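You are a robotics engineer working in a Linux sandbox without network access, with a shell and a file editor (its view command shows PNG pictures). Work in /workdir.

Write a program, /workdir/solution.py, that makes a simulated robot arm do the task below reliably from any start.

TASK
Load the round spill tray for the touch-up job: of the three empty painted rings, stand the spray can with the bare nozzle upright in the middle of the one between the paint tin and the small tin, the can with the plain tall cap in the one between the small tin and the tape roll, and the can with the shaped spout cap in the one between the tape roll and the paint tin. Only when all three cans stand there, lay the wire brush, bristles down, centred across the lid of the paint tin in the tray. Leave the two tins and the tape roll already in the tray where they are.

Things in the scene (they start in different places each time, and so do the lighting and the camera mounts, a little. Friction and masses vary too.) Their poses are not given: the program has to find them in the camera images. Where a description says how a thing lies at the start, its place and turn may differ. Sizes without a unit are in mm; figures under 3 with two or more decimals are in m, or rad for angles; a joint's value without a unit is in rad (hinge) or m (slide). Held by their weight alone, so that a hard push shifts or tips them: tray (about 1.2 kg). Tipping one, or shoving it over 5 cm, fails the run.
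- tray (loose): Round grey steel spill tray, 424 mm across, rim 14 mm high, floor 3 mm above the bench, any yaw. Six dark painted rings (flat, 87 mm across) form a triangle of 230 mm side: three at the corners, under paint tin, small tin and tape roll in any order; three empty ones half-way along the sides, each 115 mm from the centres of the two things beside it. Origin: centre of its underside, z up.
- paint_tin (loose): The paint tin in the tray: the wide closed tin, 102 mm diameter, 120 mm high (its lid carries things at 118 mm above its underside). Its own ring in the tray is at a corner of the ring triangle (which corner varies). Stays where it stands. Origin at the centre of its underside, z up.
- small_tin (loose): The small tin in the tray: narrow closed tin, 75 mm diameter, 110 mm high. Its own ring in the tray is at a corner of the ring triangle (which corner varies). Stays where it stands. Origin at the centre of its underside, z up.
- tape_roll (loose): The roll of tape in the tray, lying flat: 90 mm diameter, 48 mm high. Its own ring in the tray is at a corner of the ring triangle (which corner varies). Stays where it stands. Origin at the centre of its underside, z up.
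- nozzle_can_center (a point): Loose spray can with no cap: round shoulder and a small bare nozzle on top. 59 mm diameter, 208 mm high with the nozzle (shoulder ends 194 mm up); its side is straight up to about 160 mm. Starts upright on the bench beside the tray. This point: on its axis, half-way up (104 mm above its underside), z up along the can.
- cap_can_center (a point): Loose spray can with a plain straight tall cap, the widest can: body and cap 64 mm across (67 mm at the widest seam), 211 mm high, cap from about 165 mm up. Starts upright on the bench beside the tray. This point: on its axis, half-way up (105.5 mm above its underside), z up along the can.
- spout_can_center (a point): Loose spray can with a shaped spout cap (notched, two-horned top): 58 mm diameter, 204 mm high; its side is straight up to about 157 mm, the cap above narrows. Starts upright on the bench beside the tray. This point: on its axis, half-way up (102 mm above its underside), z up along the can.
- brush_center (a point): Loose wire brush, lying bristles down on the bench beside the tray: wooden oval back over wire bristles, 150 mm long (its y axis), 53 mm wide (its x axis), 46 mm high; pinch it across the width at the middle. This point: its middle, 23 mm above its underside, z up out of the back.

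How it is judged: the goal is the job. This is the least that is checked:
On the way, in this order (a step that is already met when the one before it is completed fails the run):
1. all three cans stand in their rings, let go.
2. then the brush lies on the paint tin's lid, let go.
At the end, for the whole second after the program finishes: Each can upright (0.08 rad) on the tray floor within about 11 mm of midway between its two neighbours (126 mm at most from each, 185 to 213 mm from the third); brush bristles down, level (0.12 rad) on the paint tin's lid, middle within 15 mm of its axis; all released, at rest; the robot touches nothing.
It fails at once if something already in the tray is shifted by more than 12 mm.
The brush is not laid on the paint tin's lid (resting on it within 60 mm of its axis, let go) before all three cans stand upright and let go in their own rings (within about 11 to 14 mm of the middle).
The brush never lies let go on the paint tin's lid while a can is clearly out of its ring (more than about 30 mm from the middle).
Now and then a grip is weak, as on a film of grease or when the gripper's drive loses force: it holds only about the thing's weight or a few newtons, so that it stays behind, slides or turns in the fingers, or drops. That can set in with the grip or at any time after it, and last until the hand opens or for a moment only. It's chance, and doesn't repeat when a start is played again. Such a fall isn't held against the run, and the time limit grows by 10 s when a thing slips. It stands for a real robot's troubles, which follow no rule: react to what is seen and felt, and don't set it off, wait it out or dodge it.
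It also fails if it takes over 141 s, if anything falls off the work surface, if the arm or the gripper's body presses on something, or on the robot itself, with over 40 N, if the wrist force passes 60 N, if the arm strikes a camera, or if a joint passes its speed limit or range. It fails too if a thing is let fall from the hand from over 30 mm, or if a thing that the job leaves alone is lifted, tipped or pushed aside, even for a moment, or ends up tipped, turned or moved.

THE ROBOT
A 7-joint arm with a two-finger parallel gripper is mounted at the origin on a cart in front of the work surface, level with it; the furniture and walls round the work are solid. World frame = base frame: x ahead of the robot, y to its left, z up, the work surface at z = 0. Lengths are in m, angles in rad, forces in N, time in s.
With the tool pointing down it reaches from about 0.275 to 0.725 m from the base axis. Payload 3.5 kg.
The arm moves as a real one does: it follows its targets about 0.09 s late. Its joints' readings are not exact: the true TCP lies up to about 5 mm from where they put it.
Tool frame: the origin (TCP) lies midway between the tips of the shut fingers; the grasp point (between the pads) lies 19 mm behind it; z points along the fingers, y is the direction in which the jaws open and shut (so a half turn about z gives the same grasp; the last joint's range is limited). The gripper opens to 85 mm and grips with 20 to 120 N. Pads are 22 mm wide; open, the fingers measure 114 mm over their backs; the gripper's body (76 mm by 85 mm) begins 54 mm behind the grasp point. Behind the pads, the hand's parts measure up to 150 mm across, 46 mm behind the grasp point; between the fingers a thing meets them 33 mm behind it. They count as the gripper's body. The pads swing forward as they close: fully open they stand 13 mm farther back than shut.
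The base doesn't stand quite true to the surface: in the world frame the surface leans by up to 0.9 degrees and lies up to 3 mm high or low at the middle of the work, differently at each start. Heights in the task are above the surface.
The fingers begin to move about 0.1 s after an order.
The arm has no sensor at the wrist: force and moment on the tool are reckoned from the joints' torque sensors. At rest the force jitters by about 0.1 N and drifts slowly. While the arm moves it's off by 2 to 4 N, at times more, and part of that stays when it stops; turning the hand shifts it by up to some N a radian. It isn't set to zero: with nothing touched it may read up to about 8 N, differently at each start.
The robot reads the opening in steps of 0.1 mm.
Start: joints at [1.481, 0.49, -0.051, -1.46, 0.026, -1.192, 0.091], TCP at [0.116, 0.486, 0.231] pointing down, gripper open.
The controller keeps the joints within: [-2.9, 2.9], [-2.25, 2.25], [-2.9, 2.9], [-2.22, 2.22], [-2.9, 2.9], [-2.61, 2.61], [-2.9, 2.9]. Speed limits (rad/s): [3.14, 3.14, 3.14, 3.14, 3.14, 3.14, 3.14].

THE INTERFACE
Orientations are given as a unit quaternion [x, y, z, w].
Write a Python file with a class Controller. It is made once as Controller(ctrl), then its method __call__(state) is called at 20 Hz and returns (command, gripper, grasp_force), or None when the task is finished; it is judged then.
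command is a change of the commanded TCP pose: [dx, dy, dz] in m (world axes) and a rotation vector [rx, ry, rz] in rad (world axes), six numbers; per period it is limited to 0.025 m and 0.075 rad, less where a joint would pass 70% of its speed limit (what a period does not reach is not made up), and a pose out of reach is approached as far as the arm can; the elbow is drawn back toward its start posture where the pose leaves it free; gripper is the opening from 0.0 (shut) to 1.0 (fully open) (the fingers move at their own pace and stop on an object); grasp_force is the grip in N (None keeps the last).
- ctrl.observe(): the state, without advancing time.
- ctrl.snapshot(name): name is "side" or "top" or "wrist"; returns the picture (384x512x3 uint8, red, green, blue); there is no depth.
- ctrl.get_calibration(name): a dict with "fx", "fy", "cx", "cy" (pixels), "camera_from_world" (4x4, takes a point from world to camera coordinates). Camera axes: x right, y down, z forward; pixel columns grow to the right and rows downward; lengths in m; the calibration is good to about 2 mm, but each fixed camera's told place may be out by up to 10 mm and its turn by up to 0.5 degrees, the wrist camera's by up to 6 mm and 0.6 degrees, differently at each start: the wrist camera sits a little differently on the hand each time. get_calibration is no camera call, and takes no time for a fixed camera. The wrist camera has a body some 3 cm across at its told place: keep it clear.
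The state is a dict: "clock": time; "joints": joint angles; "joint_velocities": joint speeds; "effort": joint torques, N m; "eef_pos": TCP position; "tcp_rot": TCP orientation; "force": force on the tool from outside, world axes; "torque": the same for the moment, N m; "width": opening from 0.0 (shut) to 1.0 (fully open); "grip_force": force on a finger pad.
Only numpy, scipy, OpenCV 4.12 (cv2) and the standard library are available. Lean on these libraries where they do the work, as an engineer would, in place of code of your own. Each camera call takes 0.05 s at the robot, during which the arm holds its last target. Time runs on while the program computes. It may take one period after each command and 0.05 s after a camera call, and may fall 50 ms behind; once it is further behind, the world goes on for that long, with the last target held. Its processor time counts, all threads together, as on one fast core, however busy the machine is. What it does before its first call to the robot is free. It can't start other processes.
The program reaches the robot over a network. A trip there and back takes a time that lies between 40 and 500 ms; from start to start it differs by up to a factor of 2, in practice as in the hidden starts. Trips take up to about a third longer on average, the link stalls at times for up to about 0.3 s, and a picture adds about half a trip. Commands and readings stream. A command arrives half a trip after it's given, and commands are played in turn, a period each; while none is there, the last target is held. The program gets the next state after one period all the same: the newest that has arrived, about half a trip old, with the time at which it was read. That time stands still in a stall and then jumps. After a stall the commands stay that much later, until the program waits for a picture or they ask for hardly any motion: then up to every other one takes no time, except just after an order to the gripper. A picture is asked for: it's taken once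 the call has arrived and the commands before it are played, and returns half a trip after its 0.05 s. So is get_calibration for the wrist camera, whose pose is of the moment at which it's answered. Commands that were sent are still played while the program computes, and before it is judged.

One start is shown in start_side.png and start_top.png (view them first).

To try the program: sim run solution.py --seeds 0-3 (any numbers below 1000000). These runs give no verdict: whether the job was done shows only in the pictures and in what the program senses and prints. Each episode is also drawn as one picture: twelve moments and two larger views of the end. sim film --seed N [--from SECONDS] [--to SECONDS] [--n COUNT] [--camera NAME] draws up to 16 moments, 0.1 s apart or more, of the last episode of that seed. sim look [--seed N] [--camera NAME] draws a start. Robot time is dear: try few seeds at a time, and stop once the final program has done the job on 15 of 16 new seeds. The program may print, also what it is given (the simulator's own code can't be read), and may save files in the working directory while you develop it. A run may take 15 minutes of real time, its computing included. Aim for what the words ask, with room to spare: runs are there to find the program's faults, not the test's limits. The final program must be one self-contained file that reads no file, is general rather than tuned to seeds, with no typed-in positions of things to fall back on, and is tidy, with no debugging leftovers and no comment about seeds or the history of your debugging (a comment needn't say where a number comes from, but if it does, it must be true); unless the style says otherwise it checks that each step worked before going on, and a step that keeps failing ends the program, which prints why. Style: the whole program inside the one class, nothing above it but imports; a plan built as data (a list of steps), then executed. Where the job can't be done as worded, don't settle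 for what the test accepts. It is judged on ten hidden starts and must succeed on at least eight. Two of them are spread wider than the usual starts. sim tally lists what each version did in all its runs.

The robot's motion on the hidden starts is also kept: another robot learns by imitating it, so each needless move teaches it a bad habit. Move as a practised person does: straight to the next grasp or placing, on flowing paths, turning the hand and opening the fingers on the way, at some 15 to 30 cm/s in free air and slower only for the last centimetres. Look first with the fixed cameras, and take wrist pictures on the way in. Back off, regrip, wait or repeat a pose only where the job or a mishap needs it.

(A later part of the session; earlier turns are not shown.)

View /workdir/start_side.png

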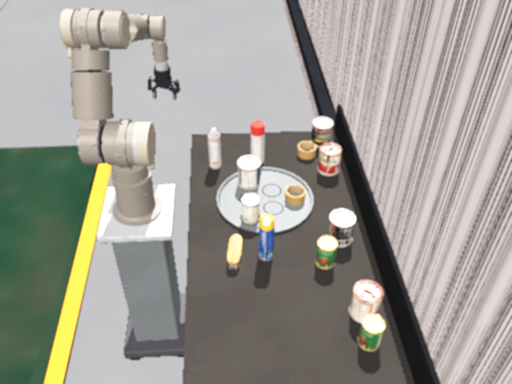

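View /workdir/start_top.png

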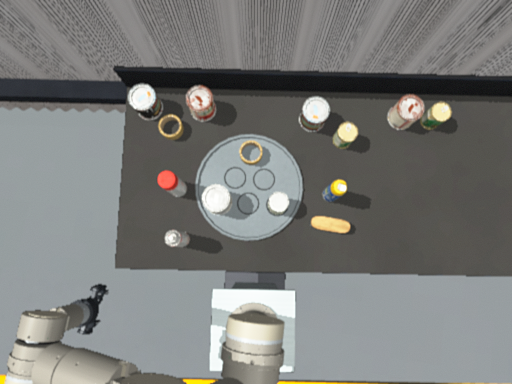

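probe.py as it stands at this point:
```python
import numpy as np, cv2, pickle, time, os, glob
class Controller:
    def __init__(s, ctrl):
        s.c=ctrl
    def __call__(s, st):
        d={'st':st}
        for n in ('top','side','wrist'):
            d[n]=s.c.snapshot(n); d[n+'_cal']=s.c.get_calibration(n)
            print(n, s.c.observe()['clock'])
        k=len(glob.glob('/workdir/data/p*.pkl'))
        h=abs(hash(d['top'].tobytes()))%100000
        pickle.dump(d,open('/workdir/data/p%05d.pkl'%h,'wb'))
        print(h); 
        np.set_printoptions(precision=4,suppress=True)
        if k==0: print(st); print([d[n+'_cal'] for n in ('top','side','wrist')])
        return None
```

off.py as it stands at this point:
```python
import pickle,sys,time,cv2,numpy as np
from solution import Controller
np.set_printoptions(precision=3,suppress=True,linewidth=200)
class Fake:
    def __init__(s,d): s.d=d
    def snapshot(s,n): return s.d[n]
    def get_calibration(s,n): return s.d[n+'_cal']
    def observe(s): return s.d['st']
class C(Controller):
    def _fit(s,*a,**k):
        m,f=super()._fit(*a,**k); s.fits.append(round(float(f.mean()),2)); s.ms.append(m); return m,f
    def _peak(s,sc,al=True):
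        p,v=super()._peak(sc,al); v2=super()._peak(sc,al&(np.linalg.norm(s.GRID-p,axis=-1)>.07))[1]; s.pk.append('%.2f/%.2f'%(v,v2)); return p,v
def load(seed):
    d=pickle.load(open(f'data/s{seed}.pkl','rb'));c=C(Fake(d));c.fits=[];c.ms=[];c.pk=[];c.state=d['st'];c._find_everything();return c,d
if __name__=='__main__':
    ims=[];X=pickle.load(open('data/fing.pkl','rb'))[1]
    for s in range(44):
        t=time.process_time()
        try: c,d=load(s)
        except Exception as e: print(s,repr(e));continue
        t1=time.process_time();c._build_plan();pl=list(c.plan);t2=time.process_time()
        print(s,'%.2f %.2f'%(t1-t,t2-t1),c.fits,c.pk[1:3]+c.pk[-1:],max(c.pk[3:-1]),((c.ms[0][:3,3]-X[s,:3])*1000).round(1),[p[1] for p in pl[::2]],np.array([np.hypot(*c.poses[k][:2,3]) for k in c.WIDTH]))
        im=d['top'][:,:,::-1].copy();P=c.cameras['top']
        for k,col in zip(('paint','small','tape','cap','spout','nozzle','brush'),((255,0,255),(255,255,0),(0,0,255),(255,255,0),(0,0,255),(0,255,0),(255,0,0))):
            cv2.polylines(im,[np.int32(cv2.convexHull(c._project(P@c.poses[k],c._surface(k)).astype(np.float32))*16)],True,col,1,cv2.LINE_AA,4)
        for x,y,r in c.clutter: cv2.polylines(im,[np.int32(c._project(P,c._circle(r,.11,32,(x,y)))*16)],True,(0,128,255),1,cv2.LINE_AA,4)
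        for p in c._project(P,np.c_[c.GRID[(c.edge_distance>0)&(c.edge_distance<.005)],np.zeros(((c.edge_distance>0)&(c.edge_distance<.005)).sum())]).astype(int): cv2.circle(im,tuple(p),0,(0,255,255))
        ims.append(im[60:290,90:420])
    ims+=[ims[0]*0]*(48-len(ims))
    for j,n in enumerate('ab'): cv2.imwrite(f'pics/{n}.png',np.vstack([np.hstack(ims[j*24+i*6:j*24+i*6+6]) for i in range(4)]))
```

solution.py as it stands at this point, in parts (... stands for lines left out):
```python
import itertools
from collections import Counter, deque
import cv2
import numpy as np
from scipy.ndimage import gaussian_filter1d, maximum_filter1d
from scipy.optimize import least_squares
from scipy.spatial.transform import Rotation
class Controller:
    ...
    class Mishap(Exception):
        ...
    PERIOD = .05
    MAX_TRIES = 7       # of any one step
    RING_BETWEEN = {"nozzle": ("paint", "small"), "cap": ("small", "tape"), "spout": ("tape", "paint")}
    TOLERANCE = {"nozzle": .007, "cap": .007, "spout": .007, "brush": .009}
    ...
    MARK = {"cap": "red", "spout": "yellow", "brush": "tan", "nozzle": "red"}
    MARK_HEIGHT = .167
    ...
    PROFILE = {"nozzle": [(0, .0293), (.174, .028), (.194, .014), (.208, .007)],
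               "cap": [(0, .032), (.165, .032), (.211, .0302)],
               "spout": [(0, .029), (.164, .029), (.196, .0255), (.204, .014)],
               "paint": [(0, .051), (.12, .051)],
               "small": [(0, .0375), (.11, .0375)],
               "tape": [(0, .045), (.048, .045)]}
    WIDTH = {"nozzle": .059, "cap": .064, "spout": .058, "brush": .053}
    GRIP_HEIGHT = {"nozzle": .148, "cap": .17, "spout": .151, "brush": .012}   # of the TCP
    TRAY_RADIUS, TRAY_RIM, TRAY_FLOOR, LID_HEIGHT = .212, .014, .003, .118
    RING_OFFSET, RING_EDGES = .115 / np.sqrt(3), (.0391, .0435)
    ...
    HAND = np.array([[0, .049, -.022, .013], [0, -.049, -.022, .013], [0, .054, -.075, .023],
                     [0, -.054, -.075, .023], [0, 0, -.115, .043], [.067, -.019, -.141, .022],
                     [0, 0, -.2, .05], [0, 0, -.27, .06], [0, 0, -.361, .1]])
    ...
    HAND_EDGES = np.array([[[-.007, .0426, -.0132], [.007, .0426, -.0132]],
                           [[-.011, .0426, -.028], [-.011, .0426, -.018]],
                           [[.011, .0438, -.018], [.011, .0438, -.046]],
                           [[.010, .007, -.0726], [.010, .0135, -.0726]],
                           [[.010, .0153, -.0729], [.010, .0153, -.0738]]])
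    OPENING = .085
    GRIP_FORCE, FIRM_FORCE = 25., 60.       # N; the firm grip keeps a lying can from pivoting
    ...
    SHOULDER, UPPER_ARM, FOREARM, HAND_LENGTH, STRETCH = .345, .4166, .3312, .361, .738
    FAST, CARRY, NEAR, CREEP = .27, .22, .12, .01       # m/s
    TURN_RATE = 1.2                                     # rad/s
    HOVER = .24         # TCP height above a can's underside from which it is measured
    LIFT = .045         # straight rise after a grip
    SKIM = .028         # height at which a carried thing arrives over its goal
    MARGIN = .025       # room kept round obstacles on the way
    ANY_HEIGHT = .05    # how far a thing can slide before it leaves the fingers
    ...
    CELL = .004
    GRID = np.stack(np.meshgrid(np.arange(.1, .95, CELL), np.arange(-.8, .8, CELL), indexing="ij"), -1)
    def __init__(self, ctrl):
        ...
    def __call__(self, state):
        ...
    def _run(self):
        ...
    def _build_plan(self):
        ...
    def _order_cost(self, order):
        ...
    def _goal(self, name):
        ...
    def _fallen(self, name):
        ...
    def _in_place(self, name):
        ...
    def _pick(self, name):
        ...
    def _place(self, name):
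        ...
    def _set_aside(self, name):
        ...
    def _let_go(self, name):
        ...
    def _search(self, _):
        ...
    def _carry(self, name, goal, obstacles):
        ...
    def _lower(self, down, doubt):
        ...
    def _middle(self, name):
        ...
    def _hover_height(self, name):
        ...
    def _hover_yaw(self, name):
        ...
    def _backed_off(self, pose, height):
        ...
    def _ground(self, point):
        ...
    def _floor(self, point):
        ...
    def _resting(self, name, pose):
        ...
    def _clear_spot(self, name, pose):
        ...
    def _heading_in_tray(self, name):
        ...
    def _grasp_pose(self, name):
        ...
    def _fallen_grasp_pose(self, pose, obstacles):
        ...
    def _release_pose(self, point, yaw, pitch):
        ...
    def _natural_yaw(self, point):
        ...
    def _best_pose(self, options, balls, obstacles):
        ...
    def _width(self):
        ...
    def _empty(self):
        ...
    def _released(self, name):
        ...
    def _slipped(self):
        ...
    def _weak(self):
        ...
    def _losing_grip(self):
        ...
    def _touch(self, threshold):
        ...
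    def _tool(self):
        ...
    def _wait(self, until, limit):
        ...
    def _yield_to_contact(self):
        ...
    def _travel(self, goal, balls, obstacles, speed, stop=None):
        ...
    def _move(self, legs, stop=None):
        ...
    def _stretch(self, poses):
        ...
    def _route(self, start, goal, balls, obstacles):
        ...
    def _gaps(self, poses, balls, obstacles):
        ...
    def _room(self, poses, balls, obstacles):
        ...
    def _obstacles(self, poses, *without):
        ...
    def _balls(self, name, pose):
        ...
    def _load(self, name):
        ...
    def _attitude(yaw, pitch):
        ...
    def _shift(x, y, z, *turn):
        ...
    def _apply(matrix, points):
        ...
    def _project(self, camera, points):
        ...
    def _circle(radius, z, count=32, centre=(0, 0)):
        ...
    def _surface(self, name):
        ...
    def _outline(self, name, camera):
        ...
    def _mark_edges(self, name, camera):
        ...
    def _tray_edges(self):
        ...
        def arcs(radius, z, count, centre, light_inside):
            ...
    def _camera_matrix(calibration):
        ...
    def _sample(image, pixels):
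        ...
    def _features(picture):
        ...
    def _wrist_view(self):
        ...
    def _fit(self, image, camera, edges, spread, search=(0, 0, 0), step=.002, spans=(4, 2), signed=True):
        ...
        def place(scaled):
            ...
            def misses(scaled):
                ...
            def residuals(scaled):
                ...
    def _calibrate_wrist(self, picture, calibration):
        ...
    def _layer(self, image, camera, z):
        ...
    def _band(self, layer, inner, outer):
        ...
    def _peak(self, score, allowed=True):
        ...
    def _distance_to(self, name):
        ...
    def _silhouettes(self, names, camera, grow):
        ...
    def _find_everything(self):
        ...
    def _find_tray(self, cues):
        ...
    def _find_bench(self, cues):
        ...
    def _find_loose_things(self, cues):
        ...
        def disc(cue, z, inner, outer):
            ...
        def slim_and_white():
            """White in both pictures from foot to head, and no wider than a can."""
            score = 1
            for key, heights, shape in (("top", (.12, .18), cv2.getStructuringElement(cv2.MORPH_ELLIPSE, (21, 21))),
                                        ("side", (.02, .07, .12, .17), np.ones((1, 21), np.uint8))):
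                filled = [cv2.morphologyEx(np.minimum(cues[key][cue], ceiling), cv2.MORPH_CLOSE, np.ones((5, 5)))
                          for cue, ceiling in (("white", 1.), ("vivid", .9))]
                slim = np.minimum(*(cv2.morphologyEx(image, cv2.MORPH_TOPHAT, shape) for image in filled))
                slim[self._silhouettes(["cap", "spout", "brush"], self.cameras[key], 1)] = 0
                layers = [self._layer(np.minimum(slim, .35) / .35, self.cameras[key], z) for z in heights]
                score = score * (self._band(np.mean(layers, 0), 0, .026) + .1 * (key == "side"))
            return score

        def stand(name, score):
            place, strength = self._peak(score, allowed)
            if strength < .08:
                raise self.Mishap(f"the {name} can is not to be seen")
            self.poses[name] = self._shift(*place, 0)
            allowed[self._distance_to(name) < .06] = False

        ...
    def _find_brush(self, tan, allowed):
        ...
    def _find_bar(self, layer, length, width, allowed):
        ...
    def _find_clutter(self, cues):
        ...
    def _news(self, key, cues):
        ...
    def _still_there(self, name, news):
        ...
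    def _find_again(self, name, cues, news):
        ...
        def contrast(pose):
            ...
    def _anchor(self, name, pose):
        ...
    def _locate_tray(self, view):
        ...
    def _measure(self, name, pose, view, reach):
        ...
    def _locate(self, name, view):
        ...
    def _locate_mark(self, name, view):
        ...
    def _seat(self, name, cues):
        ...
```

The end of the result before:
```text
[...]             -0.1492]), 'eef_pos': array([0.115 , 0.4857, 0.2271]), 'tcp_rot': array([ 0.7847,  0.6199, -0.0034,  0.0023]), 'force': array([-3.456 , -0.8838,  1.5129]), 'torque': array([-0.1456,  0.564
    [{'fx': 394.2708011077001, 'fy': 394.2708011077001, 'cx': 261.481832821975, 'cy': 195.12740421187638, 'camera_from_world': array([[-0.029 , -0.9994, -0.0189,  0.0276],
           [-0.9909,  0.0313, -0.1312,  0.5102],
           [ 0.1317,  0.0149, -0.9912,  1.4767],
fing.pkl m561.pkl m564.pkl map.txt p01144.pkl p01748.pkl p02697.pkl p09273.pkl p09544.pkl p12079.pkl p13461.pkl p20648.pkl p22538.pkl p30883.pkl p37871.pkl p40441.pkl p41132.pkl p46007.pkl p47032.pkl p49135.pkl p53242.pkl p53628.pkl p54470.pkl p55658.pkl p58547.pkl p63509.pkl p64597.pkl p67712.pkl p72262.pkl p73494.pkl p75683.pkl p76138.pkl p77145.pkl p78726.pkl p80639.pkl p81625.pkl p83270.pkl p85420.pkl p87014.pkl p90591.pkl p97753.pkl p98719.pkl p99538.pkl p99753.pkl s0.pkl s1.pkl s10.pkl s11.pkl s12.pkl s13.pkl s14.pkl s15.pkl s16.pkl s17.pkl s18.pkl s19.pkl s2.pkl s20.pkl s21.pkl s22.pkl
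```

```bash
cd /workdir && python3 - <<'P'
import re,os
for l in open('logs/probe.txt'):
    m=re.match(r'seed (\d+):',l)
    if m: s=m[1]
    m=re.match(r'\s+(\d+)$',l)
    if m: os.rename('data/p%05d.pkl'%int(m[1]),f'data/s{s}.pkl')
P
cat > off3.py <<'P'
from off import *
a,b=map(int,sys.argv[1:3]);ims=[];out=[]
for s in range(a,b):
    d=pickle.load(open(f'data/s{s}.pkl','rb'));c=C(Fake(d));c.fits=[];c.ms=[];c.pk=[];c.state=d['st']
    try: c._find_everything()
    except Exception as e: print(s,repr(e))
    out.append(f'{s} {c.fits} {c.pk[1:3]} {max(c.pk[3:21])} {c.pk[21:]}')
    im=d['top'][:,:,::-1].copy();P=c.cameras['top']
    for k,col in zip(('paint','small','tape','cap','spout','nozzle','brush'),((255,0,255),(255,255,0),(0,0,255),(255,255,0),(0,0,255),(0,255,0),(255,0,0))):
        if k in c.poses: cv2.polylines(im,[np.int32(cv2.convexHull(c._project(P@c.poses[k],c._surface(k)).astype(np.float32))*16)],True,col,1,cv2.LINE_AA,4)
    im=im[70:290,90:430].copy();cv2.putText(im,str(s),(3,14),0,.5,(0,255,255));ims.append(im)
print('\n'.join(out))
ims+=[ims[0]*0]*(48-len(ims))
for j,n in enumerate('ab'): cv2.imwrite(f'pics/{n}.png',np.vstack([np.hstack(ims[j*20+i*5:j*20+i*5+5]) for i in range(4)]))
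P
python3 off3.py 47 87
```

```text
47 Mishap('the nozzle can is not to be seen')
47 [0.99, 1.0, 0.46] ['0.45/0.01', '0.80/0.19'] 0.95/0.34 ['0.07/0.01']
48 [0.97, 0.99, 0.87] ['0.38/0.01', '0.54/0.18'] 0.95/0.34 ['0.78/0.02']
49 [1.0, 0.99, 0.51] ['0.47/0.05', '0.61/0.18'] 0.94/0.36 ['0.75/0.01']
50 [1.0, 1.0, 0.62] ['0.43/0.04', '0.54/0.18'] 0.96/0.34 ['0.97/0.17']
51 [1.0, 0.97, 0.75] ['0.38/0.08', '0.58/0.18'] 0.95/0.36 ['0.35/0.02']
52 [0.9, 1.0, 0.82] ['0.41/0.02', '0.58/0.17'] 0.96/0.36 ['0.92/0.15']
53 [0.91, 1.0, 0.84] ['0.45/0.10', '0.67/0.18'] 0.96/0.34 ['0.96/0.06']
54 [1.0, 1.0, 0.76] ['0.37/0.02', '0.54/0.17'] 0.97/0.33 ['0.80/0.02']
55 [1.0, 1.0, 0.87] ['0.44/0.02', '0.53/0.19'] 0.95/0.34 ['0.73/0.01']
56 [1.0, 0.98, 0.79] ['0.40/0.02', '0.66/0.18'] 0.95/0.34 ['0.75/0.09']
57 [1.0, 1.0, 0.65] ['0.45/0.01', '0.60/0.19'] 0.96/0.37 ['0.73/0.05']
58 [1.0, 1.0, 0.81] ['0.45/0.01', '0.63/0.17'] 0.97/0.35 ['0.93/0.01']
59 [1.0, 1.0, 0.7] ['0.39/0.02', '0.65/0.18'] 0.95/0.35 ['0.63/0.04']
60 [0.96, 0.99, 0.82] ['0.43/0.02', '0.67/0.17'] 0.95/0.35 ['0.82/0.11']
61 [1.0, 0.99, 0.58] ['0.40/0.01', '0.70/0.17'] 0.92/0.37 ['0.15/0.02']
62 [0.9, 1.0, 0.41] ['0.41/0.02', '0.67/0.18'] 0.97/0.34 ['0.63/0.02']
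63 [1.0, 1.0, 0.77] ['0.44/0.05', '0.55/0.18'] 0.96/0.35 ['0.95/0.02']
64 [0.97, 1.0, 0.67] ['0.39/0.01', '0.56/0.18'] 0.95/0.36 ['0.82/0.04']
65 [1.0, 0.98, 0.82] ['0.40/0.01', '0.53/0.18'] 0.95/0.36 ['1.01/0.05']
66 [1.0, 0.99, 0.56] ['0.37/0.02', '0.63/0.16'] 0.94/0.36 ['0.27/0.01']
67 [1.0, 0.98, 0.67] ['0.43/0.02', '0.61/0.18'] 0.92/0.35 ['0.64/0.04']
68 [1.0, 1.0, 0.75] ['0.41/0.01', '0.54/0.17'] 0.95/0.34 ['0.84/0.05']
69 [0.99, 1.0, 0.74] ['0.44/0.03', '0.58/0.18'] 0.94/0.35 ['0.45/0.01']
70 [1.0, 0.99, 0.75] ['0.43/0.02', '0.68/0.18'] 0.95/0.34 ['0.92/0.04']
71 [0.9, 1.0, 0.81] ['0.42/0.01', '0.49/0.15'] 0.96/0.36 ['0.76/0.01']
72 [1.0, 1.0, 0.87] ['0.45/0.02', '0.46/0.18'] 0.96/0.35 ['0.76/0.06']
73 [1.0, 0.99, 0.68] ['0.41/0.01', '0.71/0.18'] 0.94/0.36 ['0.66/0.05']
74 [0.97, 0.98, 0.79] ['0.45/0.02', '0.57/0.18'] 0.93/0.33 ['0.96/0.08']
75 [1.0, 1.0, 0.49] ['0.44/0.03', '0.63/0.18'] 0.97/0.35 ['0.89/0.03']
76 [0.96, 1.0, 0.84] ['0.46/0.01', '0.63/0.19'] 0.95/0.34 ['0.55/0.05']
77 [0.94, 0.99, 0.82] ['0.42/0.02', '0.58/0.17'] 0.95/0.36 ['0.97/0.07']
78 [1.0, 1.0, 0.31] ['0.40/0.01', '0.53/0.14'] 0.87/0.35 ['0.38/0.04']
79 [0.95, 0.98, 0.78] ['0.44/0.02', '0.43/0.17'] 0.94/0.35 ['0.89/0.06']
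80 [1.0, 1.0, 0.55] ['0.43/0.03', '0.55/0.19'] 0.95/0.36 ['0.79/0.06']
81 [1.0, 1.0, 0.76] ['0.44/0.03', '0.55/0.17'] 0.95/0.33 ['0.97/0.04']
82 [1.0, 0.99, 0.31] ['0.39/0.04', '0.55/0.18'] 0.94/0.35 ['0.58/0.01']
83 [0.97, 1.0, 0.83] ['0.40/0.01', '0.45/0.16'] 0.94/0.35 ['0.84/0.03']
84 [1.0, 1.0, 0.9] ['0.44/0.01', '0.57/0.19'] 0.95/0.35 ['0.41/0.04']
85 [0.9, 1.0, 0.9] ['0.45/0.02', '0.56/0.18'] 0.97/0.37 ['0.93/0.05']
86 [1.0, 0.98, 0.68] ['0.43/0.02', '0.62/0.17'] 0.96/0.35 ['0.63/0.02']
```

```bash
cd /workdir && python3 - <<'P'
from off import *
rows=[]
for s in (47,61,66,51):
    d=pickle.load(open(f'data/s{s}.pkl','rb'));c=C(Fake(d));c.fits=[];c.ms=[];c.pk=[];c.state=d['st']
    try: c._find_everything(); p=c.poses['nozzle'][:3,3]
    except Exception as e: p=np.array([.45,.47,0])
    row=[]
    for key,shape in (("top", cv2.getStructuringElement(cv2.MORPH_ELLIPSE, (21, 21))),("side", np.ones((1, 21), np.uint8))):
        cu=c._features(d[key])
        filled = [cv2.morphologyEx(np.minimum(cu[cue], ceiling), cv2.MORPH_CLOSE, np.ones((5, 5))) for cue, ceiling in (("white", 1.), ("vivid", .9))]
        slim = np.minimum(*(cv2.morphologyEx(image, cv2.MORPH_TOPHAT, shape) for image in filled))
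        u,v=c._project(c.cameras[key],p+[0,0,.1]).astype(int)
        for im in (d[key][:,:,::-1],cv2.cvtColor(np.uint8(np.minimum(slim/.35,1)*255),cv2.COLOR_GRAY2BGR)):
            im=im.copy()
            if im is not None and 'nozzle' in c.poses and len(row)%2: cv2.polylines(im,[np.int32(cv2.convexHull(c._project(c.cameras[key]@c.poses['nozzle'],c._surface('nozzle')).astype(np.float32))*16)],True,(0,255,0),1,cv2.LINE_AA,4)
            row.append(cv2.resize(im[v-40:v+40,u-45:u+45],None,fx=4,fy=4,interpolation=0))
    rows.append(np.hstack(row));print(s,p)
cv2.imwrite('pics/c.png',np.vstack(rows))
P
```

View /workdir/pics/c.png

View /workdir/pics/a.png

View /workdir/pics/b.png

```text
47 [0.45 0.47 0.  ]
61 [ 0.48  -0.228  0.   ]
66 [0.484 0.404 0.   ]
51 [ 0.532 -0.316  0.   ]
```

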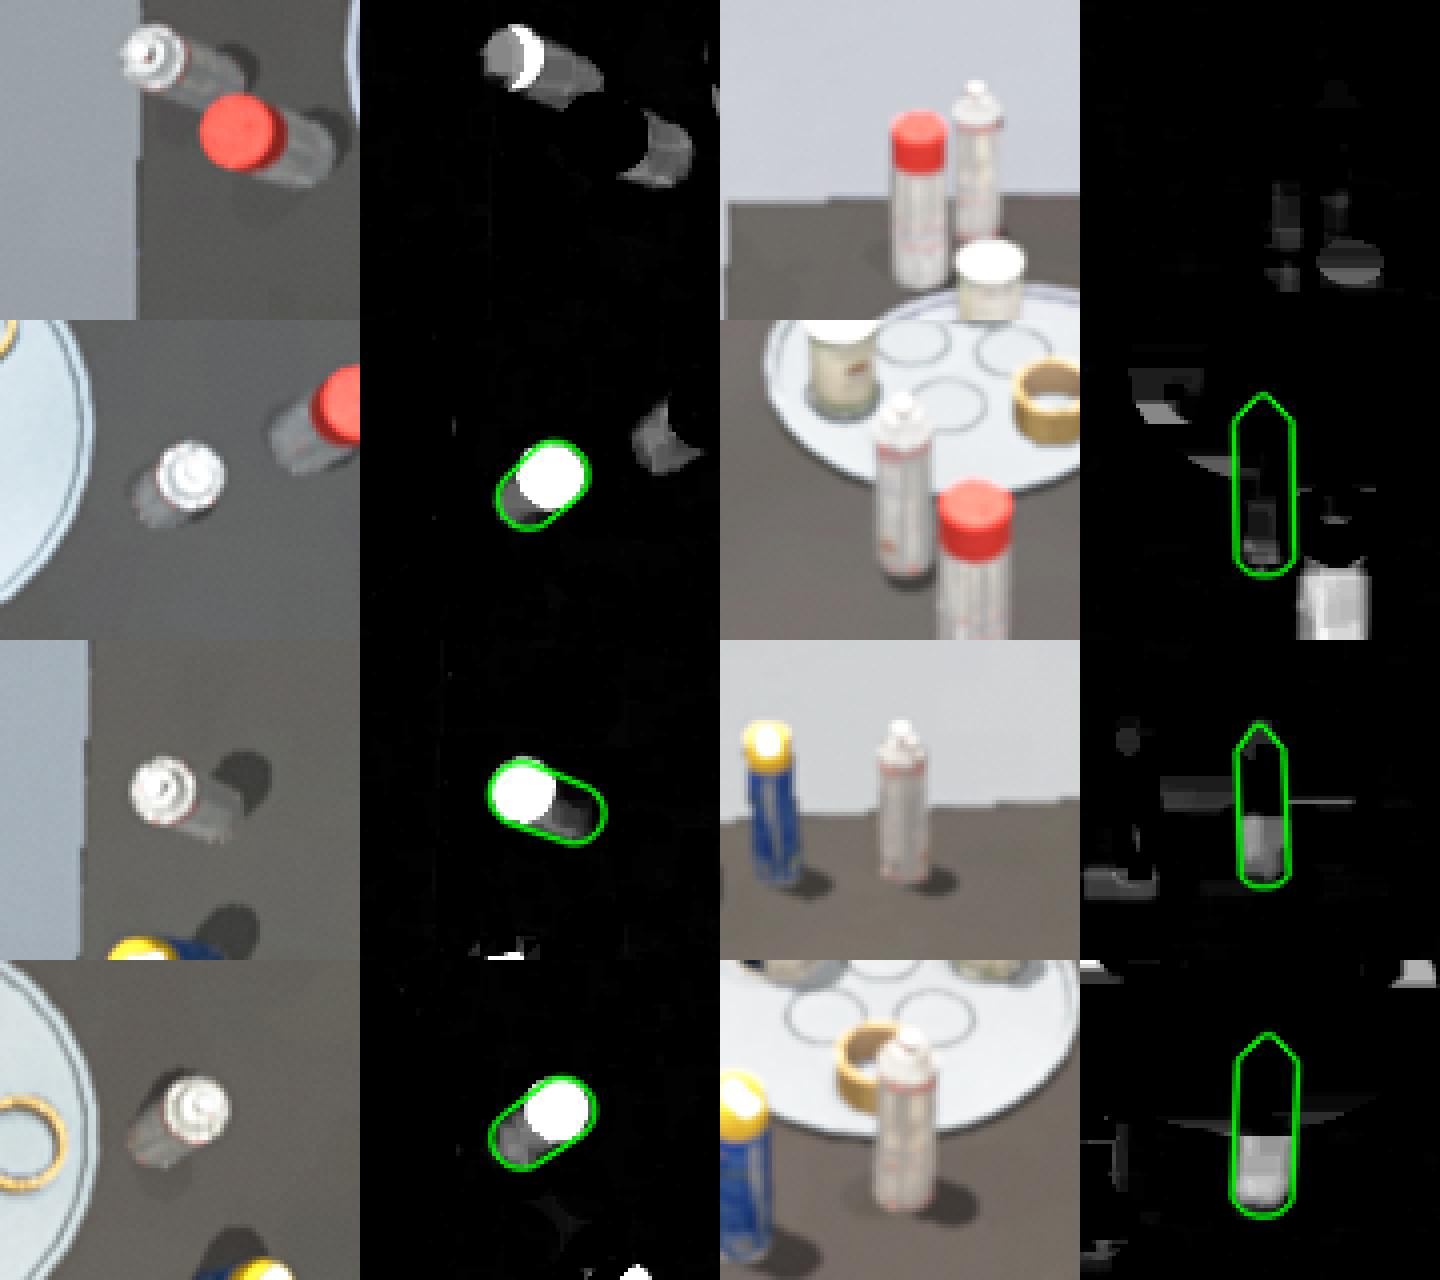

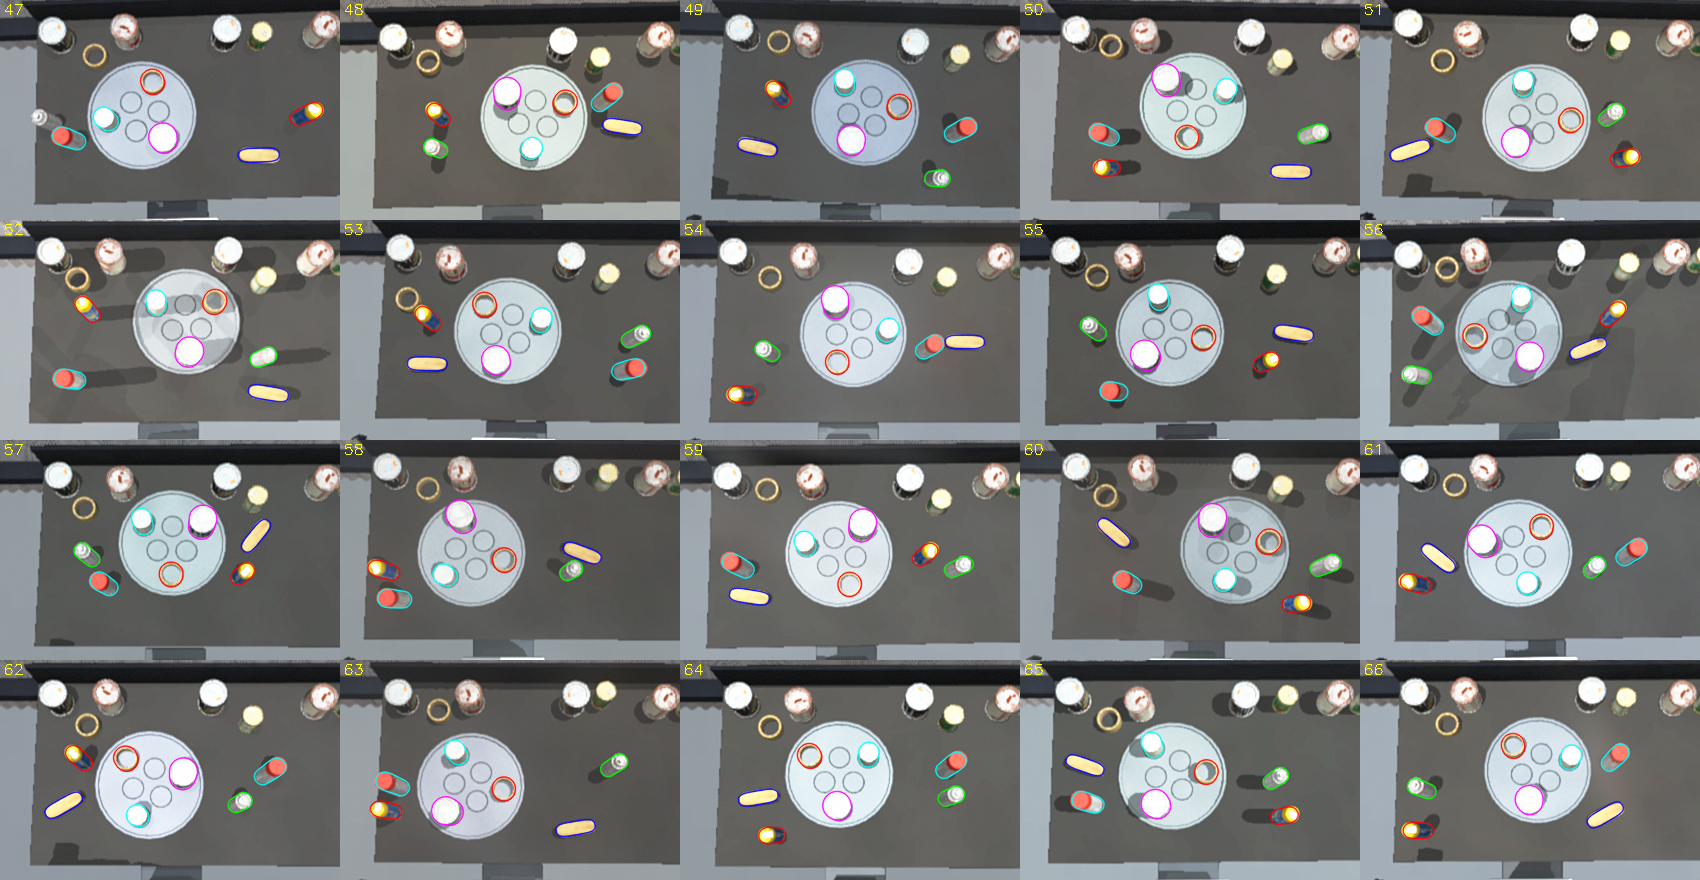

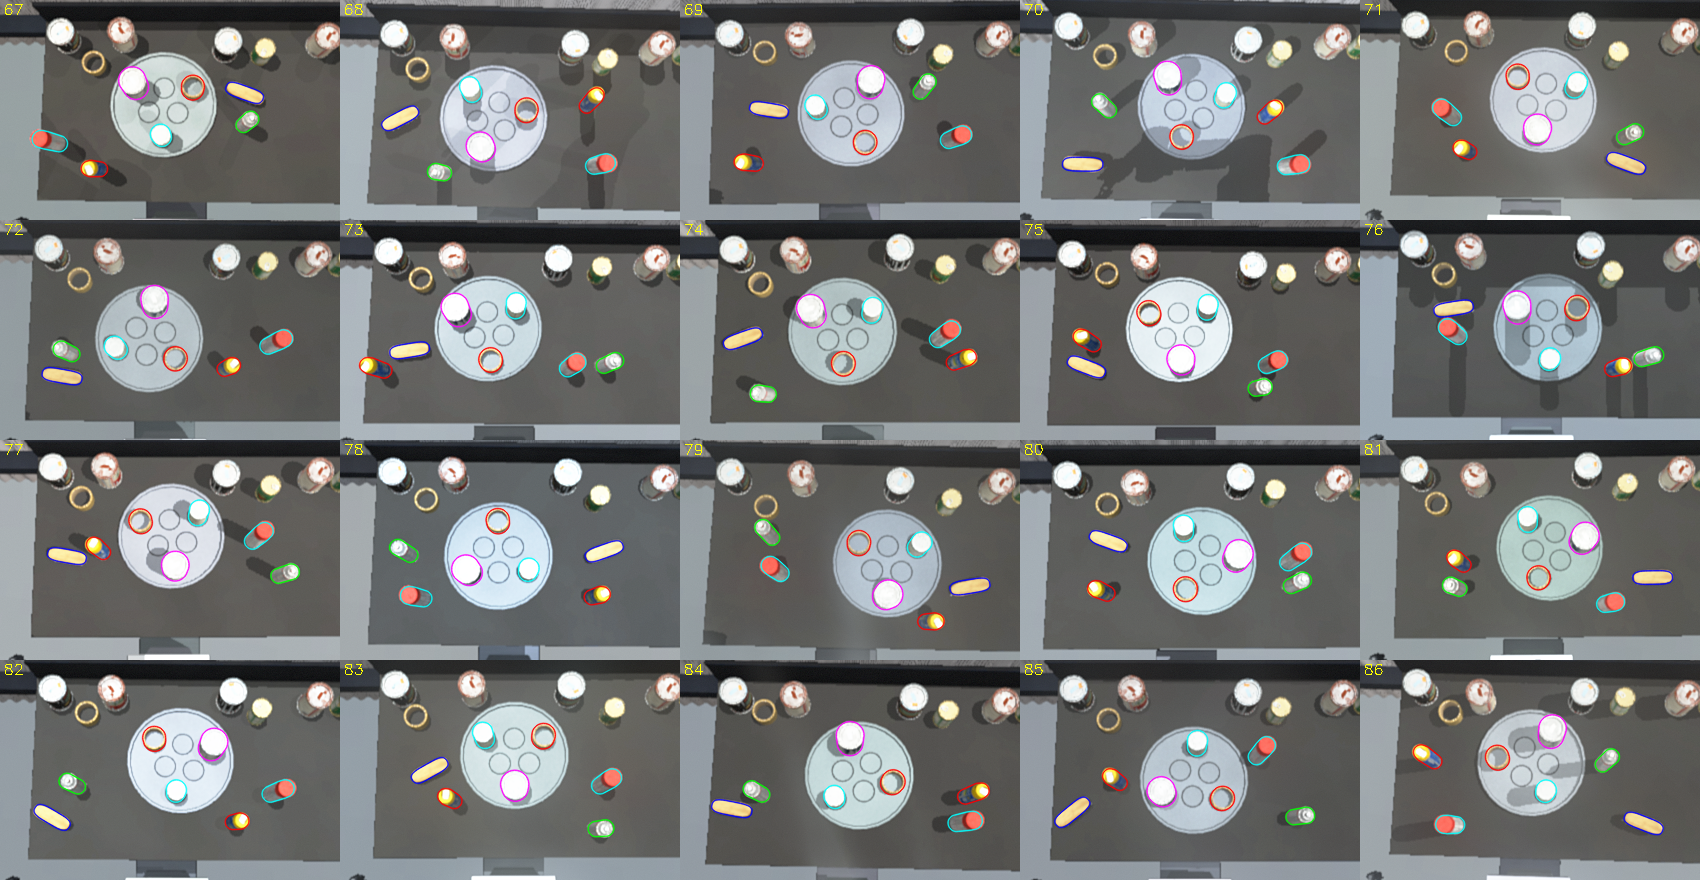

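```bash
cd /workdir && cp solution.py keep.py && for f in .1 .25 .5 1.; do sed "s/+ .1 \* (key == \"side\")/+ $f * (key == \"side\")/; s/strength < .08/strength < .01/" keep.py > solution.py; python3 - <<'P'
from off import *
r=[]
for s in [*range(44),*range(47,87)]:
    c,d=load(s);a,b=map(float,c.pk[-1].split('/'));r.append((s,a,b,a/max(b,.005),*c.poses['nozzle'][:2,3]))
r=np.array(r);print(r[r[:,1].argsort()[:3]],r[r[:,3].argsort()[:3]],r[:,2].max(),r[:,4:].sum(0),sep='\n')
P
done; cp keep.py solution.py
```

```text
[[47.     0.07   0.01   7.     0.536  0.472]
 [61.     0.15   0.02   7.5    0.48  -0.228]
 [43.     0.26   0.02  13.     0.464  0.372]]
[[50.     0.97   0.17   5.706  0.472 -0.46 ]
 [20.     0.84   0.14   6.     0.5   -0.5  ]
 [52.     0.92   0.15   6.133  0.46  -0.364]]
0.17
[40.068 -5.78 ]
[[47.     0.17   0.03   5.667  0.536  0.468]
 [61.     0.29   0.04   7.25   0.48  -0.228]
 [43.     0.4    0.05   8.     0.464  0.372]]
[[50.     1.12   0.21   5.333  0.472 -0.46 ]
 [13.     0.44   0.08   5.5    0.52   0.456]
 [47.     0.17   0.03   5.667  0.536  0.468]]
0.21
[40.076 -5.76 ]
[[47.     0.33   0.06   5.5    0.536  0.468]
 [61.     0.53   0.08   6.625  0.48  -0.228]
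 [43.     0.62   0.1    6.2    0.464  0.372]]
[[76.     0.91   0.22   4.136  0.452 -0.412]
 [13.     0.63   0.15   4.2    0.52   0.46 ]
 [50.     1.36   0.29   4.69   0.472 -0.46 ]]
0.29
[40.068 -5.74 ]
[[47.     0.65   0.13   5.     0.536  0.468]
 [61.     1.     0.15   6.667  0.48  -0.228]
 [13.     1.03   0.26   3.962  0.52   0.46 ]]
[[76.     1.37   0.43   3.186  0.452 -0.408]
 [13.     1.03   0.26   3.962  0.52   0.46 ]
 [50.     1.84   0.45   4.089  0.472 -0.46 ]]
0.45
[40.076 -5.72 ]
```

```bash
cd /workdir && python3 - <<'P'
exec(open('ed.py').read())
r1('+ .1 * (key == "side"))','+ .3 * (key == "side"))')
r1('strength < .08','strength < .06')
r1('''"""White in both pictures from foot to head, and no wider than a can."""''','''"""White and no wider than a can.  The side view only adds weight: pale floor may lie behind the can."""''')
save()
P
sed -i 's/axis=-1)>.07))/axis=-1)>.13))/' off.py; python3 - <<'P'
from off import *
r=[]
for s in [*range(44),*range(47,87)]:
    c,d=load(s);a,b=map(float,c.pk[-1].split('/'));r.append((s,a,b,a/max(b,.005),*c.poses['nozzle'][:2,3]))
r=np.array(r);print(r[r[:,1].argsort()[:3]],r[r[:,3].argsort()[:3]],r[r[:,2].argsort()[-5:]],sep='\n')
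P
awk 'length>120' solution.py; cat audit.py | head -40
```

```text
[[47.     0.2    0.04   5.     0.536  0.468]
 [61.     0.34   0.05   6.8    0.48  -0.228]
 [43.     0.44   0.06   7.333  0.464  0.372]]
[[47.     0.2    0.04   5.     0.536  0.468]
 [76.     0.73   0.13   5.615  0.452 -0.412]
 [61.     0.34   0.05   6.8    0.48  -0.228]]
[[11.     1.13   0.09  12.556  0.32   0.28 ]
 [70.     1.1    0.09  12.222  0.568  0.308]
 [64.     1.     0.11   9.091  0.492 -0.352]
 [50.     1.16   0.13   8.923  0.472 -0.46 ]
 [76.     0.73   0.13   5.615  0.452 -0.412]]
import off,numpy as np,sys,cv2
from off import *
from scipy.spatial.transform import Rotation as R
ims=[]
for s in range(44):
    c,d=load(s);c._build_plan();names=[n for a,n in c.plan if a=='pick'];out=[];tot=0
    im=np.full((260,400,3),255,np.uint8);px=lambda p:(int(200-p[1]*330),int(290-p[0]*330))
    for x,y,r,t in c._obstacles(c.poses): cv2.circle(im,px((x,y)),int(r*330),(150,150,150))
    def run(g,balls,ob,col):
        global tot
        ps=[]
        for cmd in g: ps.append(c.hand.copy())
        ps=np.array(ps);tot+=len(ps)*.05
        for a,b in zip(ps,ps[1:]): cv2.line(im,px(a),px(b),col,1+int(max(0,a[2]-.19)*25*(col[2]>0)))
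        return c._room(ps,balls,ob).min(),ps
    for n in names:
        hv=np.r_[c._middle(n)[:2],c._hover_height(n),c._hover_yaw(n),0]
        r0,_=run(c._travel(hv,c.HAND,c._obstacles(c.poses),c.FAST),c.HAND,c._obstacles(c.poses,prev if n!=names[0] else None),(255,0,0))
        g=c._grasp_pose(n);ob=c._obstacles(c.poses,n);r1=c._room(g[None],c.HAND,ob)[0];c.hand=g;c.attitude=c._attitude(*g[3:])
        T=c._shift(*g[:3]);T[:3,:3]=c.attitude;c.held=dict(pose=np.linalg.inv(T)@c.poses[n]);gl=c._goal(n)[:3,3]
        dn=c._best_pose([c._release_pose(gl,y,0) for y in c._natural_yaw(gl)+np.arange(-16,17)*np.pi/24],c._load(n),c._obstacles(c.poses,n,'tray','paint'))
        c.retreat=g+[0,0,c.LIFT,0,0];nt=ob[[i for i in range(len(ob)) if ob[i,2]<.2]]
        r2,ps=run(c._travel(dn+[0,0,c.SKIM,0,0],c._load(n),ob,c.CARRY),c._load(n),nt if n!='brush' else nt,(0,0,255))
        ob3=c._obstacles({k:v for k,v in c.poses.items() if k not in(n,'tray') and (k!='paint' or n!='brush')})
        r3=c._room(dn[None],c._load(n),ob3)[0]
        out.append('%s %2.0f %2.0f %2.0f %2.0f h%3.0f tw%4.1f'%(n[:3],min(99,r0*1e3),min(99,r1*1e3),min(99,r2*1e3),r3*1e3,(ps[:,2].max()-g[2])*1e3,dn[3]-np.arctan2(dn[1],dn[0])))
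        c.hand=dn;c.attitude=c._attitude(*dn[3:]);T=c._shift(*dn[:3]);T[:3,:3]=c.attitude;c.poses[n]=T@c.held['pose'];c.held=None;c.retreat=c._backed_off(dn,c._hover_height(n));prev=n
    print(s,' | '.join(out),'%.0fs'%tot);ims.append(im)
cv2.imwrite('pics/a.png',np.vstack([np.hstack(ims[i*5:i*5+5]) for i in range(4)]))
```

```bash
cd /workdir && sed -i 's/for s in range(44):/for s in range(47,87):/' audit.py && python3 audit.py
```

```text
47 cap 34 38 20 38 h138 tw-0.0 | noz 41 99 34 35 h 44 tw-0.0 | spo 37 99 22 18 h 45 tw 0.1 | bru 18 99 20 20 h152 tw-1.0 21s
48 noz 37 50 34 35 h 44 tw-0.0 | spo 39 99 22 35 h148 tw-0.0 | cap 38 75 22 20 h 76 tw-0.4 | bru 20 91 21 21 h235 tw-0.6 19s
49 spo 43 99 27 35 h 44 tw-0.0 | cap 38 99 23 38 h 76 tw-0.0 | noz 41 99 22 17 h148 tw-0.0 | bru 17 99 18 20 h151 tw 1.2 20s
50 spo 41 44 33 35 h 44 tw-0.0 | noz 41 99 24 34 h 75 tw-0.0 | cap 37 99 23 18 h 76 tw-0.0 | bru 18 99 21 21 h242 tw-0.8 22s
51 cap 34 99 24 38 h138 tw-0.0 | noz 41 80 23 23 h 76 tw-0.3 | spo 23 99 25 25 h 44 tw 0.1 | bru 25 99 20 20 h152 tw 0.8 20s
52 cap 35 99 30 38 h 44 tw-0.0 | spo 45 58 23 30 h138 tw-0.0 | noz 30 99 23 25 h148 tw-0.5 | bru 25 99 18 18 h152 tw-1.3 20s
53 spo 43 46 32 35 h 44 tw-0.0 | cap 38 57 25 32 h 53 tw-0.0 | noz 32 99 26 26 h 45 tw 0.4 | bru 23 82 18 20 h151 tw 1.2 20s
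54 spo 40 77 22 35 h 76 tw-0.0 | noz 41 99 22 27 h148 tw-0.0 | cap 27 66 32 26 h 44 tw 0.3 | bru 26 99 19 19 h240 tw-1.1 20s
55 cap 34 60 20 38 h148 tw-0.0 | spo 45 99 34 35 h 44 tw-0.0 | noz 40 99 26 26 h 44 tw 0.8 | bru 26 99 15 20 h236 tw 2.1 20s
56 noz 37 99 24 34 h 76 tw-0.0 | spo 45 91 21 24 h148 tw-0.1 | cap 24 99 21 23 h 76 tw-0.0 | bru 23 56 20 21 h152 tw-0.9 19s
57 noz 36 58 35 35 h 44 tw-0.0 | cap 37 99 36 38 h 44 tw-0.0 | spo 40 99 22 22 h 44 tw 0.7 | bru 22 25 20 20 h152 tw-0.9 17s
58 spo 32 40 22 35 h138 tw-0.0 | noz 40 99 22 23 h 76 tw 0.5 | cap 23 99 21 25 h138 tw 0.5 | bru 25 99 20 20 h211 tw 1.6 21s
59 cap 35 99 29 38 h 44 tw-0.0 | spo 45 31 24 24 h 44 tw-0.3 | noz 24 99 22 22 h148 tw-0.3 | bru 22 99 21 21 h243 tw 0.9 21s
60 cap 35 99 29 38 h 44 tw-0.0 | noz 41 99 24 25 h148 tw 0.5 | spo 25 99 19 25 h 79 tw 0.4 | bru 25 28 15 19 h178 tw 0.8 21s
61 spo 40 99 22 35 h148 tw-0.0 | noz 40 55 31 34 h 44 tw-0.0 | cap 37 99 34 20 h 44 tw-0.3 | bru 20 50 19 19 h152 tw-0.5 19s
62 spo 43 47 22 35 h 76 tw-0.0 | cap 38 83 23 25 h148 tw-0.1 | noz 25 99 23 23 h 44 tw 0.3 | bru 23 79 21 21 h243 tw 0.3 22s
63 spo 38 21 21 35 h148 tw-0.4 | noz 40 99 27 27 h 45 tw-0.4 | cap 27 99 24 24 h138 tw-0.4 | bru 24 99 17 19 h236 tw-1.1 22s
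64 spo 39 99 28 35 h 44 tw-0.0 | cap 38 40 25 38 h 53 tw-0.0 | noz 41 99 24 22 h 44 tw 0.5 | bru 22 70 19 19 h151 tw 1.4 19s
65 cap 35 99 23 38 h137 tw-0.0 | noz 41 62 22 23 h 76 tw-0.3 | spo 23 99 26 26 h 44 tw 0.1 | bru 25 65 18 18 h151 tw 0.8 20s
66 spo 40 66 32 35 h 44 tw-0.0 | noz 41 99 21 25 h148 tw 0.5 | cap 25 66 22 26 h138 tw 0.3 | bru 24 49 18 19 h152 tw-0.3 19s
67 spo 40 72 25 35 h136 tw-0.0 | noz 40 99 26 34 h 44 tw-0.0 | cap 36 99 24 22 h138 tw 0.5 | bru 22 55 14 19 h236 tw 0.8 21s
68 noz 38 65 25 34 h 44 tw-0.0 | spo 45 73 25 25 h 44 tw 0.3 | cap 25 99 22 22 h 76 tw 0.1 | bru 22 86 19 20 h151 tw 1.1 19s
69 spo 40 99 26 35 h 44 tw-0.0 | noz 41 70 22 27 h148 tw-0.0 | cap 27 99 23 21 h 76 tw-0.1 | bru 21 70 20 20 h240 tw 1.0 20s
70 noz 38 98 28 34 h 44 tw-0.0 | spo 37 79 25 29 h 75 tw-0.0 | cap 29 99 25 18 h 44 tw-0.0 | bru 18 99 18 18 h178 tw 0.7 21s
71 spo 41 59 28 35 h 44 tw-0.0 | cap 38 99 23 38 h 76 tw-0.0 | noz 41 99 24 21 h 44 tw 0.5 | bru 21 99 14 18 h152 tw-0.2 19s
72 noz 37 87 27 34 h 44 tw-0.0 | spo 37 99 23 22 h 44 tw 0.4 | cap 22 99 22 25 h 76 tw 0.1 | bru 25 99 18 18 h240 tw-0.2 20s
73 spo 42 99 29 35 h 45 tw-0.0 | cap 38 49 24 18 h 44 tw-0.0 | noz 18 99 20 34 h138 tw-0.0 | bru 33 70 18 20 h152 tw 0.9 19s
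74 noz 34 99 25 35 h 76 tw-0.0 | cap 37 23 23 38 h 44 tw 0.3 | spo 43 99 20 18 h 79 tw 0.4 | bru 18 99 19 19 h152 tw 0.9 19s
75 spo 43 99 27 35 h 44 tw-0.0 | cap 38 34 24 38 h 53 tw-0.0 | noz 41 99 18 18 h 44 tw-0.4 | bru 18 99 15 18 h151 tw 0.1 19s
76 cap 35 99 23 38 h148 tw-0.0 | spo 45 47 23 35 h 79 tw-0.0 | noz 37 99 24 26 h138 tw-0.7 | bru  7 -8 -8 19 h152 tw-2.1 20s
77 spo 42 99 27 35 h 44 tw-0.0 | cap 38 73 25 38 h 53 tw-0.0 | noz 41 99 20 19 h 44 tw-0.3 | bru 19 96 18 18 h151 tw 0.1 20s
78 cap 34 81 22 38 h148 tw-0.0 | spo 45 99 23 25 h148 tw 0.5 | noz 25 91 22 22 h148 tw 0.4 | bru 22 93 21 21 h243 tw 0.2 22s
79 noz 35 33 20 35 h 76 tw-0.0 | spo 45 69 22 22 h148 tw-0.4 | cap 22 99 22 23 h 76 tw-0.3 | bru 23 71 17 21 h151 tw-1.2 20s
80 spo 41 99 27 35 h 44 tw-0.0 | cap 38 27 23 27 h148 tw 0.1 | noz 27 99 21 26 h148 tw-0.0 | bru 12  8  8 20 h242 tw 0.4 22s
81 noz 38 25 25 34 h 44 tw-0.1 | cap 37 99 23 37 h 76 tw-0.1 | spo 37 99 24 24 h 76 tw 0.5 | bru 24 99 18 18 h152 tw-1.0 19s
82 noz 38 99 26 34 h 44 tw-0.0 | spo 38 82 22 35 h148 tw-0.0 | cap 38 99 23 20 h138 tw 0.4 | bru 20 99 18 18 h243 tw 0.6 23s
83 spo 42 99 31 35 h 44 tw-0.0 | cap 38 97 24 38 h 76 tw-0.0 | noz 41 99 21 19 h148 tw 0.4 | bru 19 78 20 20 h151 tw 1.6 20s
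84 noz 39 99 31 34 h 44 tw-0.0 | spo 39 35 23 23 h 44 tw-0.1 | cap 23 99 26 26 h 44 tw-0.0 | bru 26 99 18 19 h240 tw 0.3 21s
85 spo 43 79 21 35 h148 tw-0.0 | noz 40 99 23 34 h 76 tw-0.0 | cap 37 99 36 23 h 44 tw-0.5 | bru 23 99 19 19 h152 tw-1.3 20s
86 cap 32 99 33 38 h 44 tw-0.0 | spo 45 75 19 35 h 76 tw-0.0 | noz 40 99 20 20 h 44 tw-0.0 | bru 20 99 18 20 h152 tw-0.5 18s
```

```bash
cd /workdir && python3 - <<'P'
from off import *
ims=[]
for s in (76,80):
    c,d=load(s)
    print(c.clutter, c.poses['brush'][:3,3], c.poses['tray'][:3,3])
    P={k:v for k,v in c.poses.items() if k not in c.RING_BETWEEN}
    c.poses=P; ob=c._obstacles(P,'brush')
    g=c._grasp_pose('brush');gaps,l=c._gaps(g[None],c.HAND,ob);print(g);print(np.maximum(gaps,g[2]-l)[0])
    im=cv2.resize(d['top'][:,:,::-1],None,fx=4,fy=4);K=c.cameras['top']
    for x,y,r in c.clutter: cv2.polylines(im,[np.int32(c._project(K,c._circle(r,.11,32,(x,y)))*4)],True,(0,128,255),1,cv2.LINE_AA)
    ims.append(im[250:900,400:1200])
cv2.imwrite('pics/a.png',np.hstack(ims))
P
```

View /workdir/pics/a.png

```text
[[ 0.871 -0.201  0.052]
 [ 0.866  0.455  0.051]
 [ 0.839  0.256  0.069]
 [ 0.756  0.344  0.05 ]
 [ 0.762 -0.278  0.053]] [0.64  0.316 0.   ] [ 0.576 -0.049  0.   ]
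[0.64  0.316 0.012 1.745 0.   ]
[[ 0.491  0.157  0.083  0.007  0.541  0.165  0.429  0.197  0.401]
 [ 0.515  0.248  0.17   0.105  0.544  0.132  0.414  0.179  0.34 ]
 [ 0.481  0.142  0.069 -0.008  0.531  0.157  0.421  0.189  0.394]
 [ 0.507  0.242  0.165  0.1    0.534  0.121  0.404  0.169  0.328]
 [ 0.471  0.172  0.096  0.026  0.51   0.115  0.389  0.153  0.339]
 [ 0.562  0.195  0.169  0.078  0.599  0.195  0.474  0.238  0.404]
 [ 0.464  0.165  0.089  0.019  0.503  0.148  0.382  0.146  0.332]
 [ 0.454  0.155  0.079  0.072  0.493  0.208  0.372  0.136  0.322]
 [ 0.414  0.123  0.123  0.123  0.453  0.259  0.332  0.15   0.282]]
[[ 0.868  0.453  0.051]
 [ 0.862 -0.203  0.054]
 [ 0.854 -0.572  0.053]
 [ 0.842 -0.686  0.04 ]
 [ 0.836  0.2    0.057]
 [ 0.813 -0.329  0.041]
 [ 0.756  0.302  0.048]] [0.628 0.304 0.   ] [ 0.558 -0.058  0.   ]
[0.628 0.304 0.012 1.222 0.   ]
[[0.191 0.458 0.812 0.934 0.114 0.578 0.022 0.139 0.308 0.427 0.226]
 [0.251 0.526 0.867 0.986 0.211 0.635 0.114 0.155 0.287 0.448 0.272]
 [0.179 0.444 0.799 0.921 0.099 0.565 0.008 0.129 0.299 0.417 0.214]
 [0.245 0.52  0.86  0.979 0.206 0.629 0.108 0.146 0.277 0.44  0.265]
 [0.188 0.461 0.809 0.929 0.132 0.575 0.037 0.114 0.264 0.405 0.215]
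 [0.175 0.544 0.896 1.017 0.188 0.662 0.072 0.204 0.348 0.496 0.305]
 [0.181 0.454 0.802 0.922 0.125 0.568 0.03  0.148 0.257 0.398 0.208]
 [0.171 0.444 0.792 0.912 0.115 0.558 0.072 0.208 0.247 0.388 0.198]
 [0.131 0.404 0.752 0.872 0.123 0.518 0.123 0.259 0.222 0.348 0.16 ]]
```

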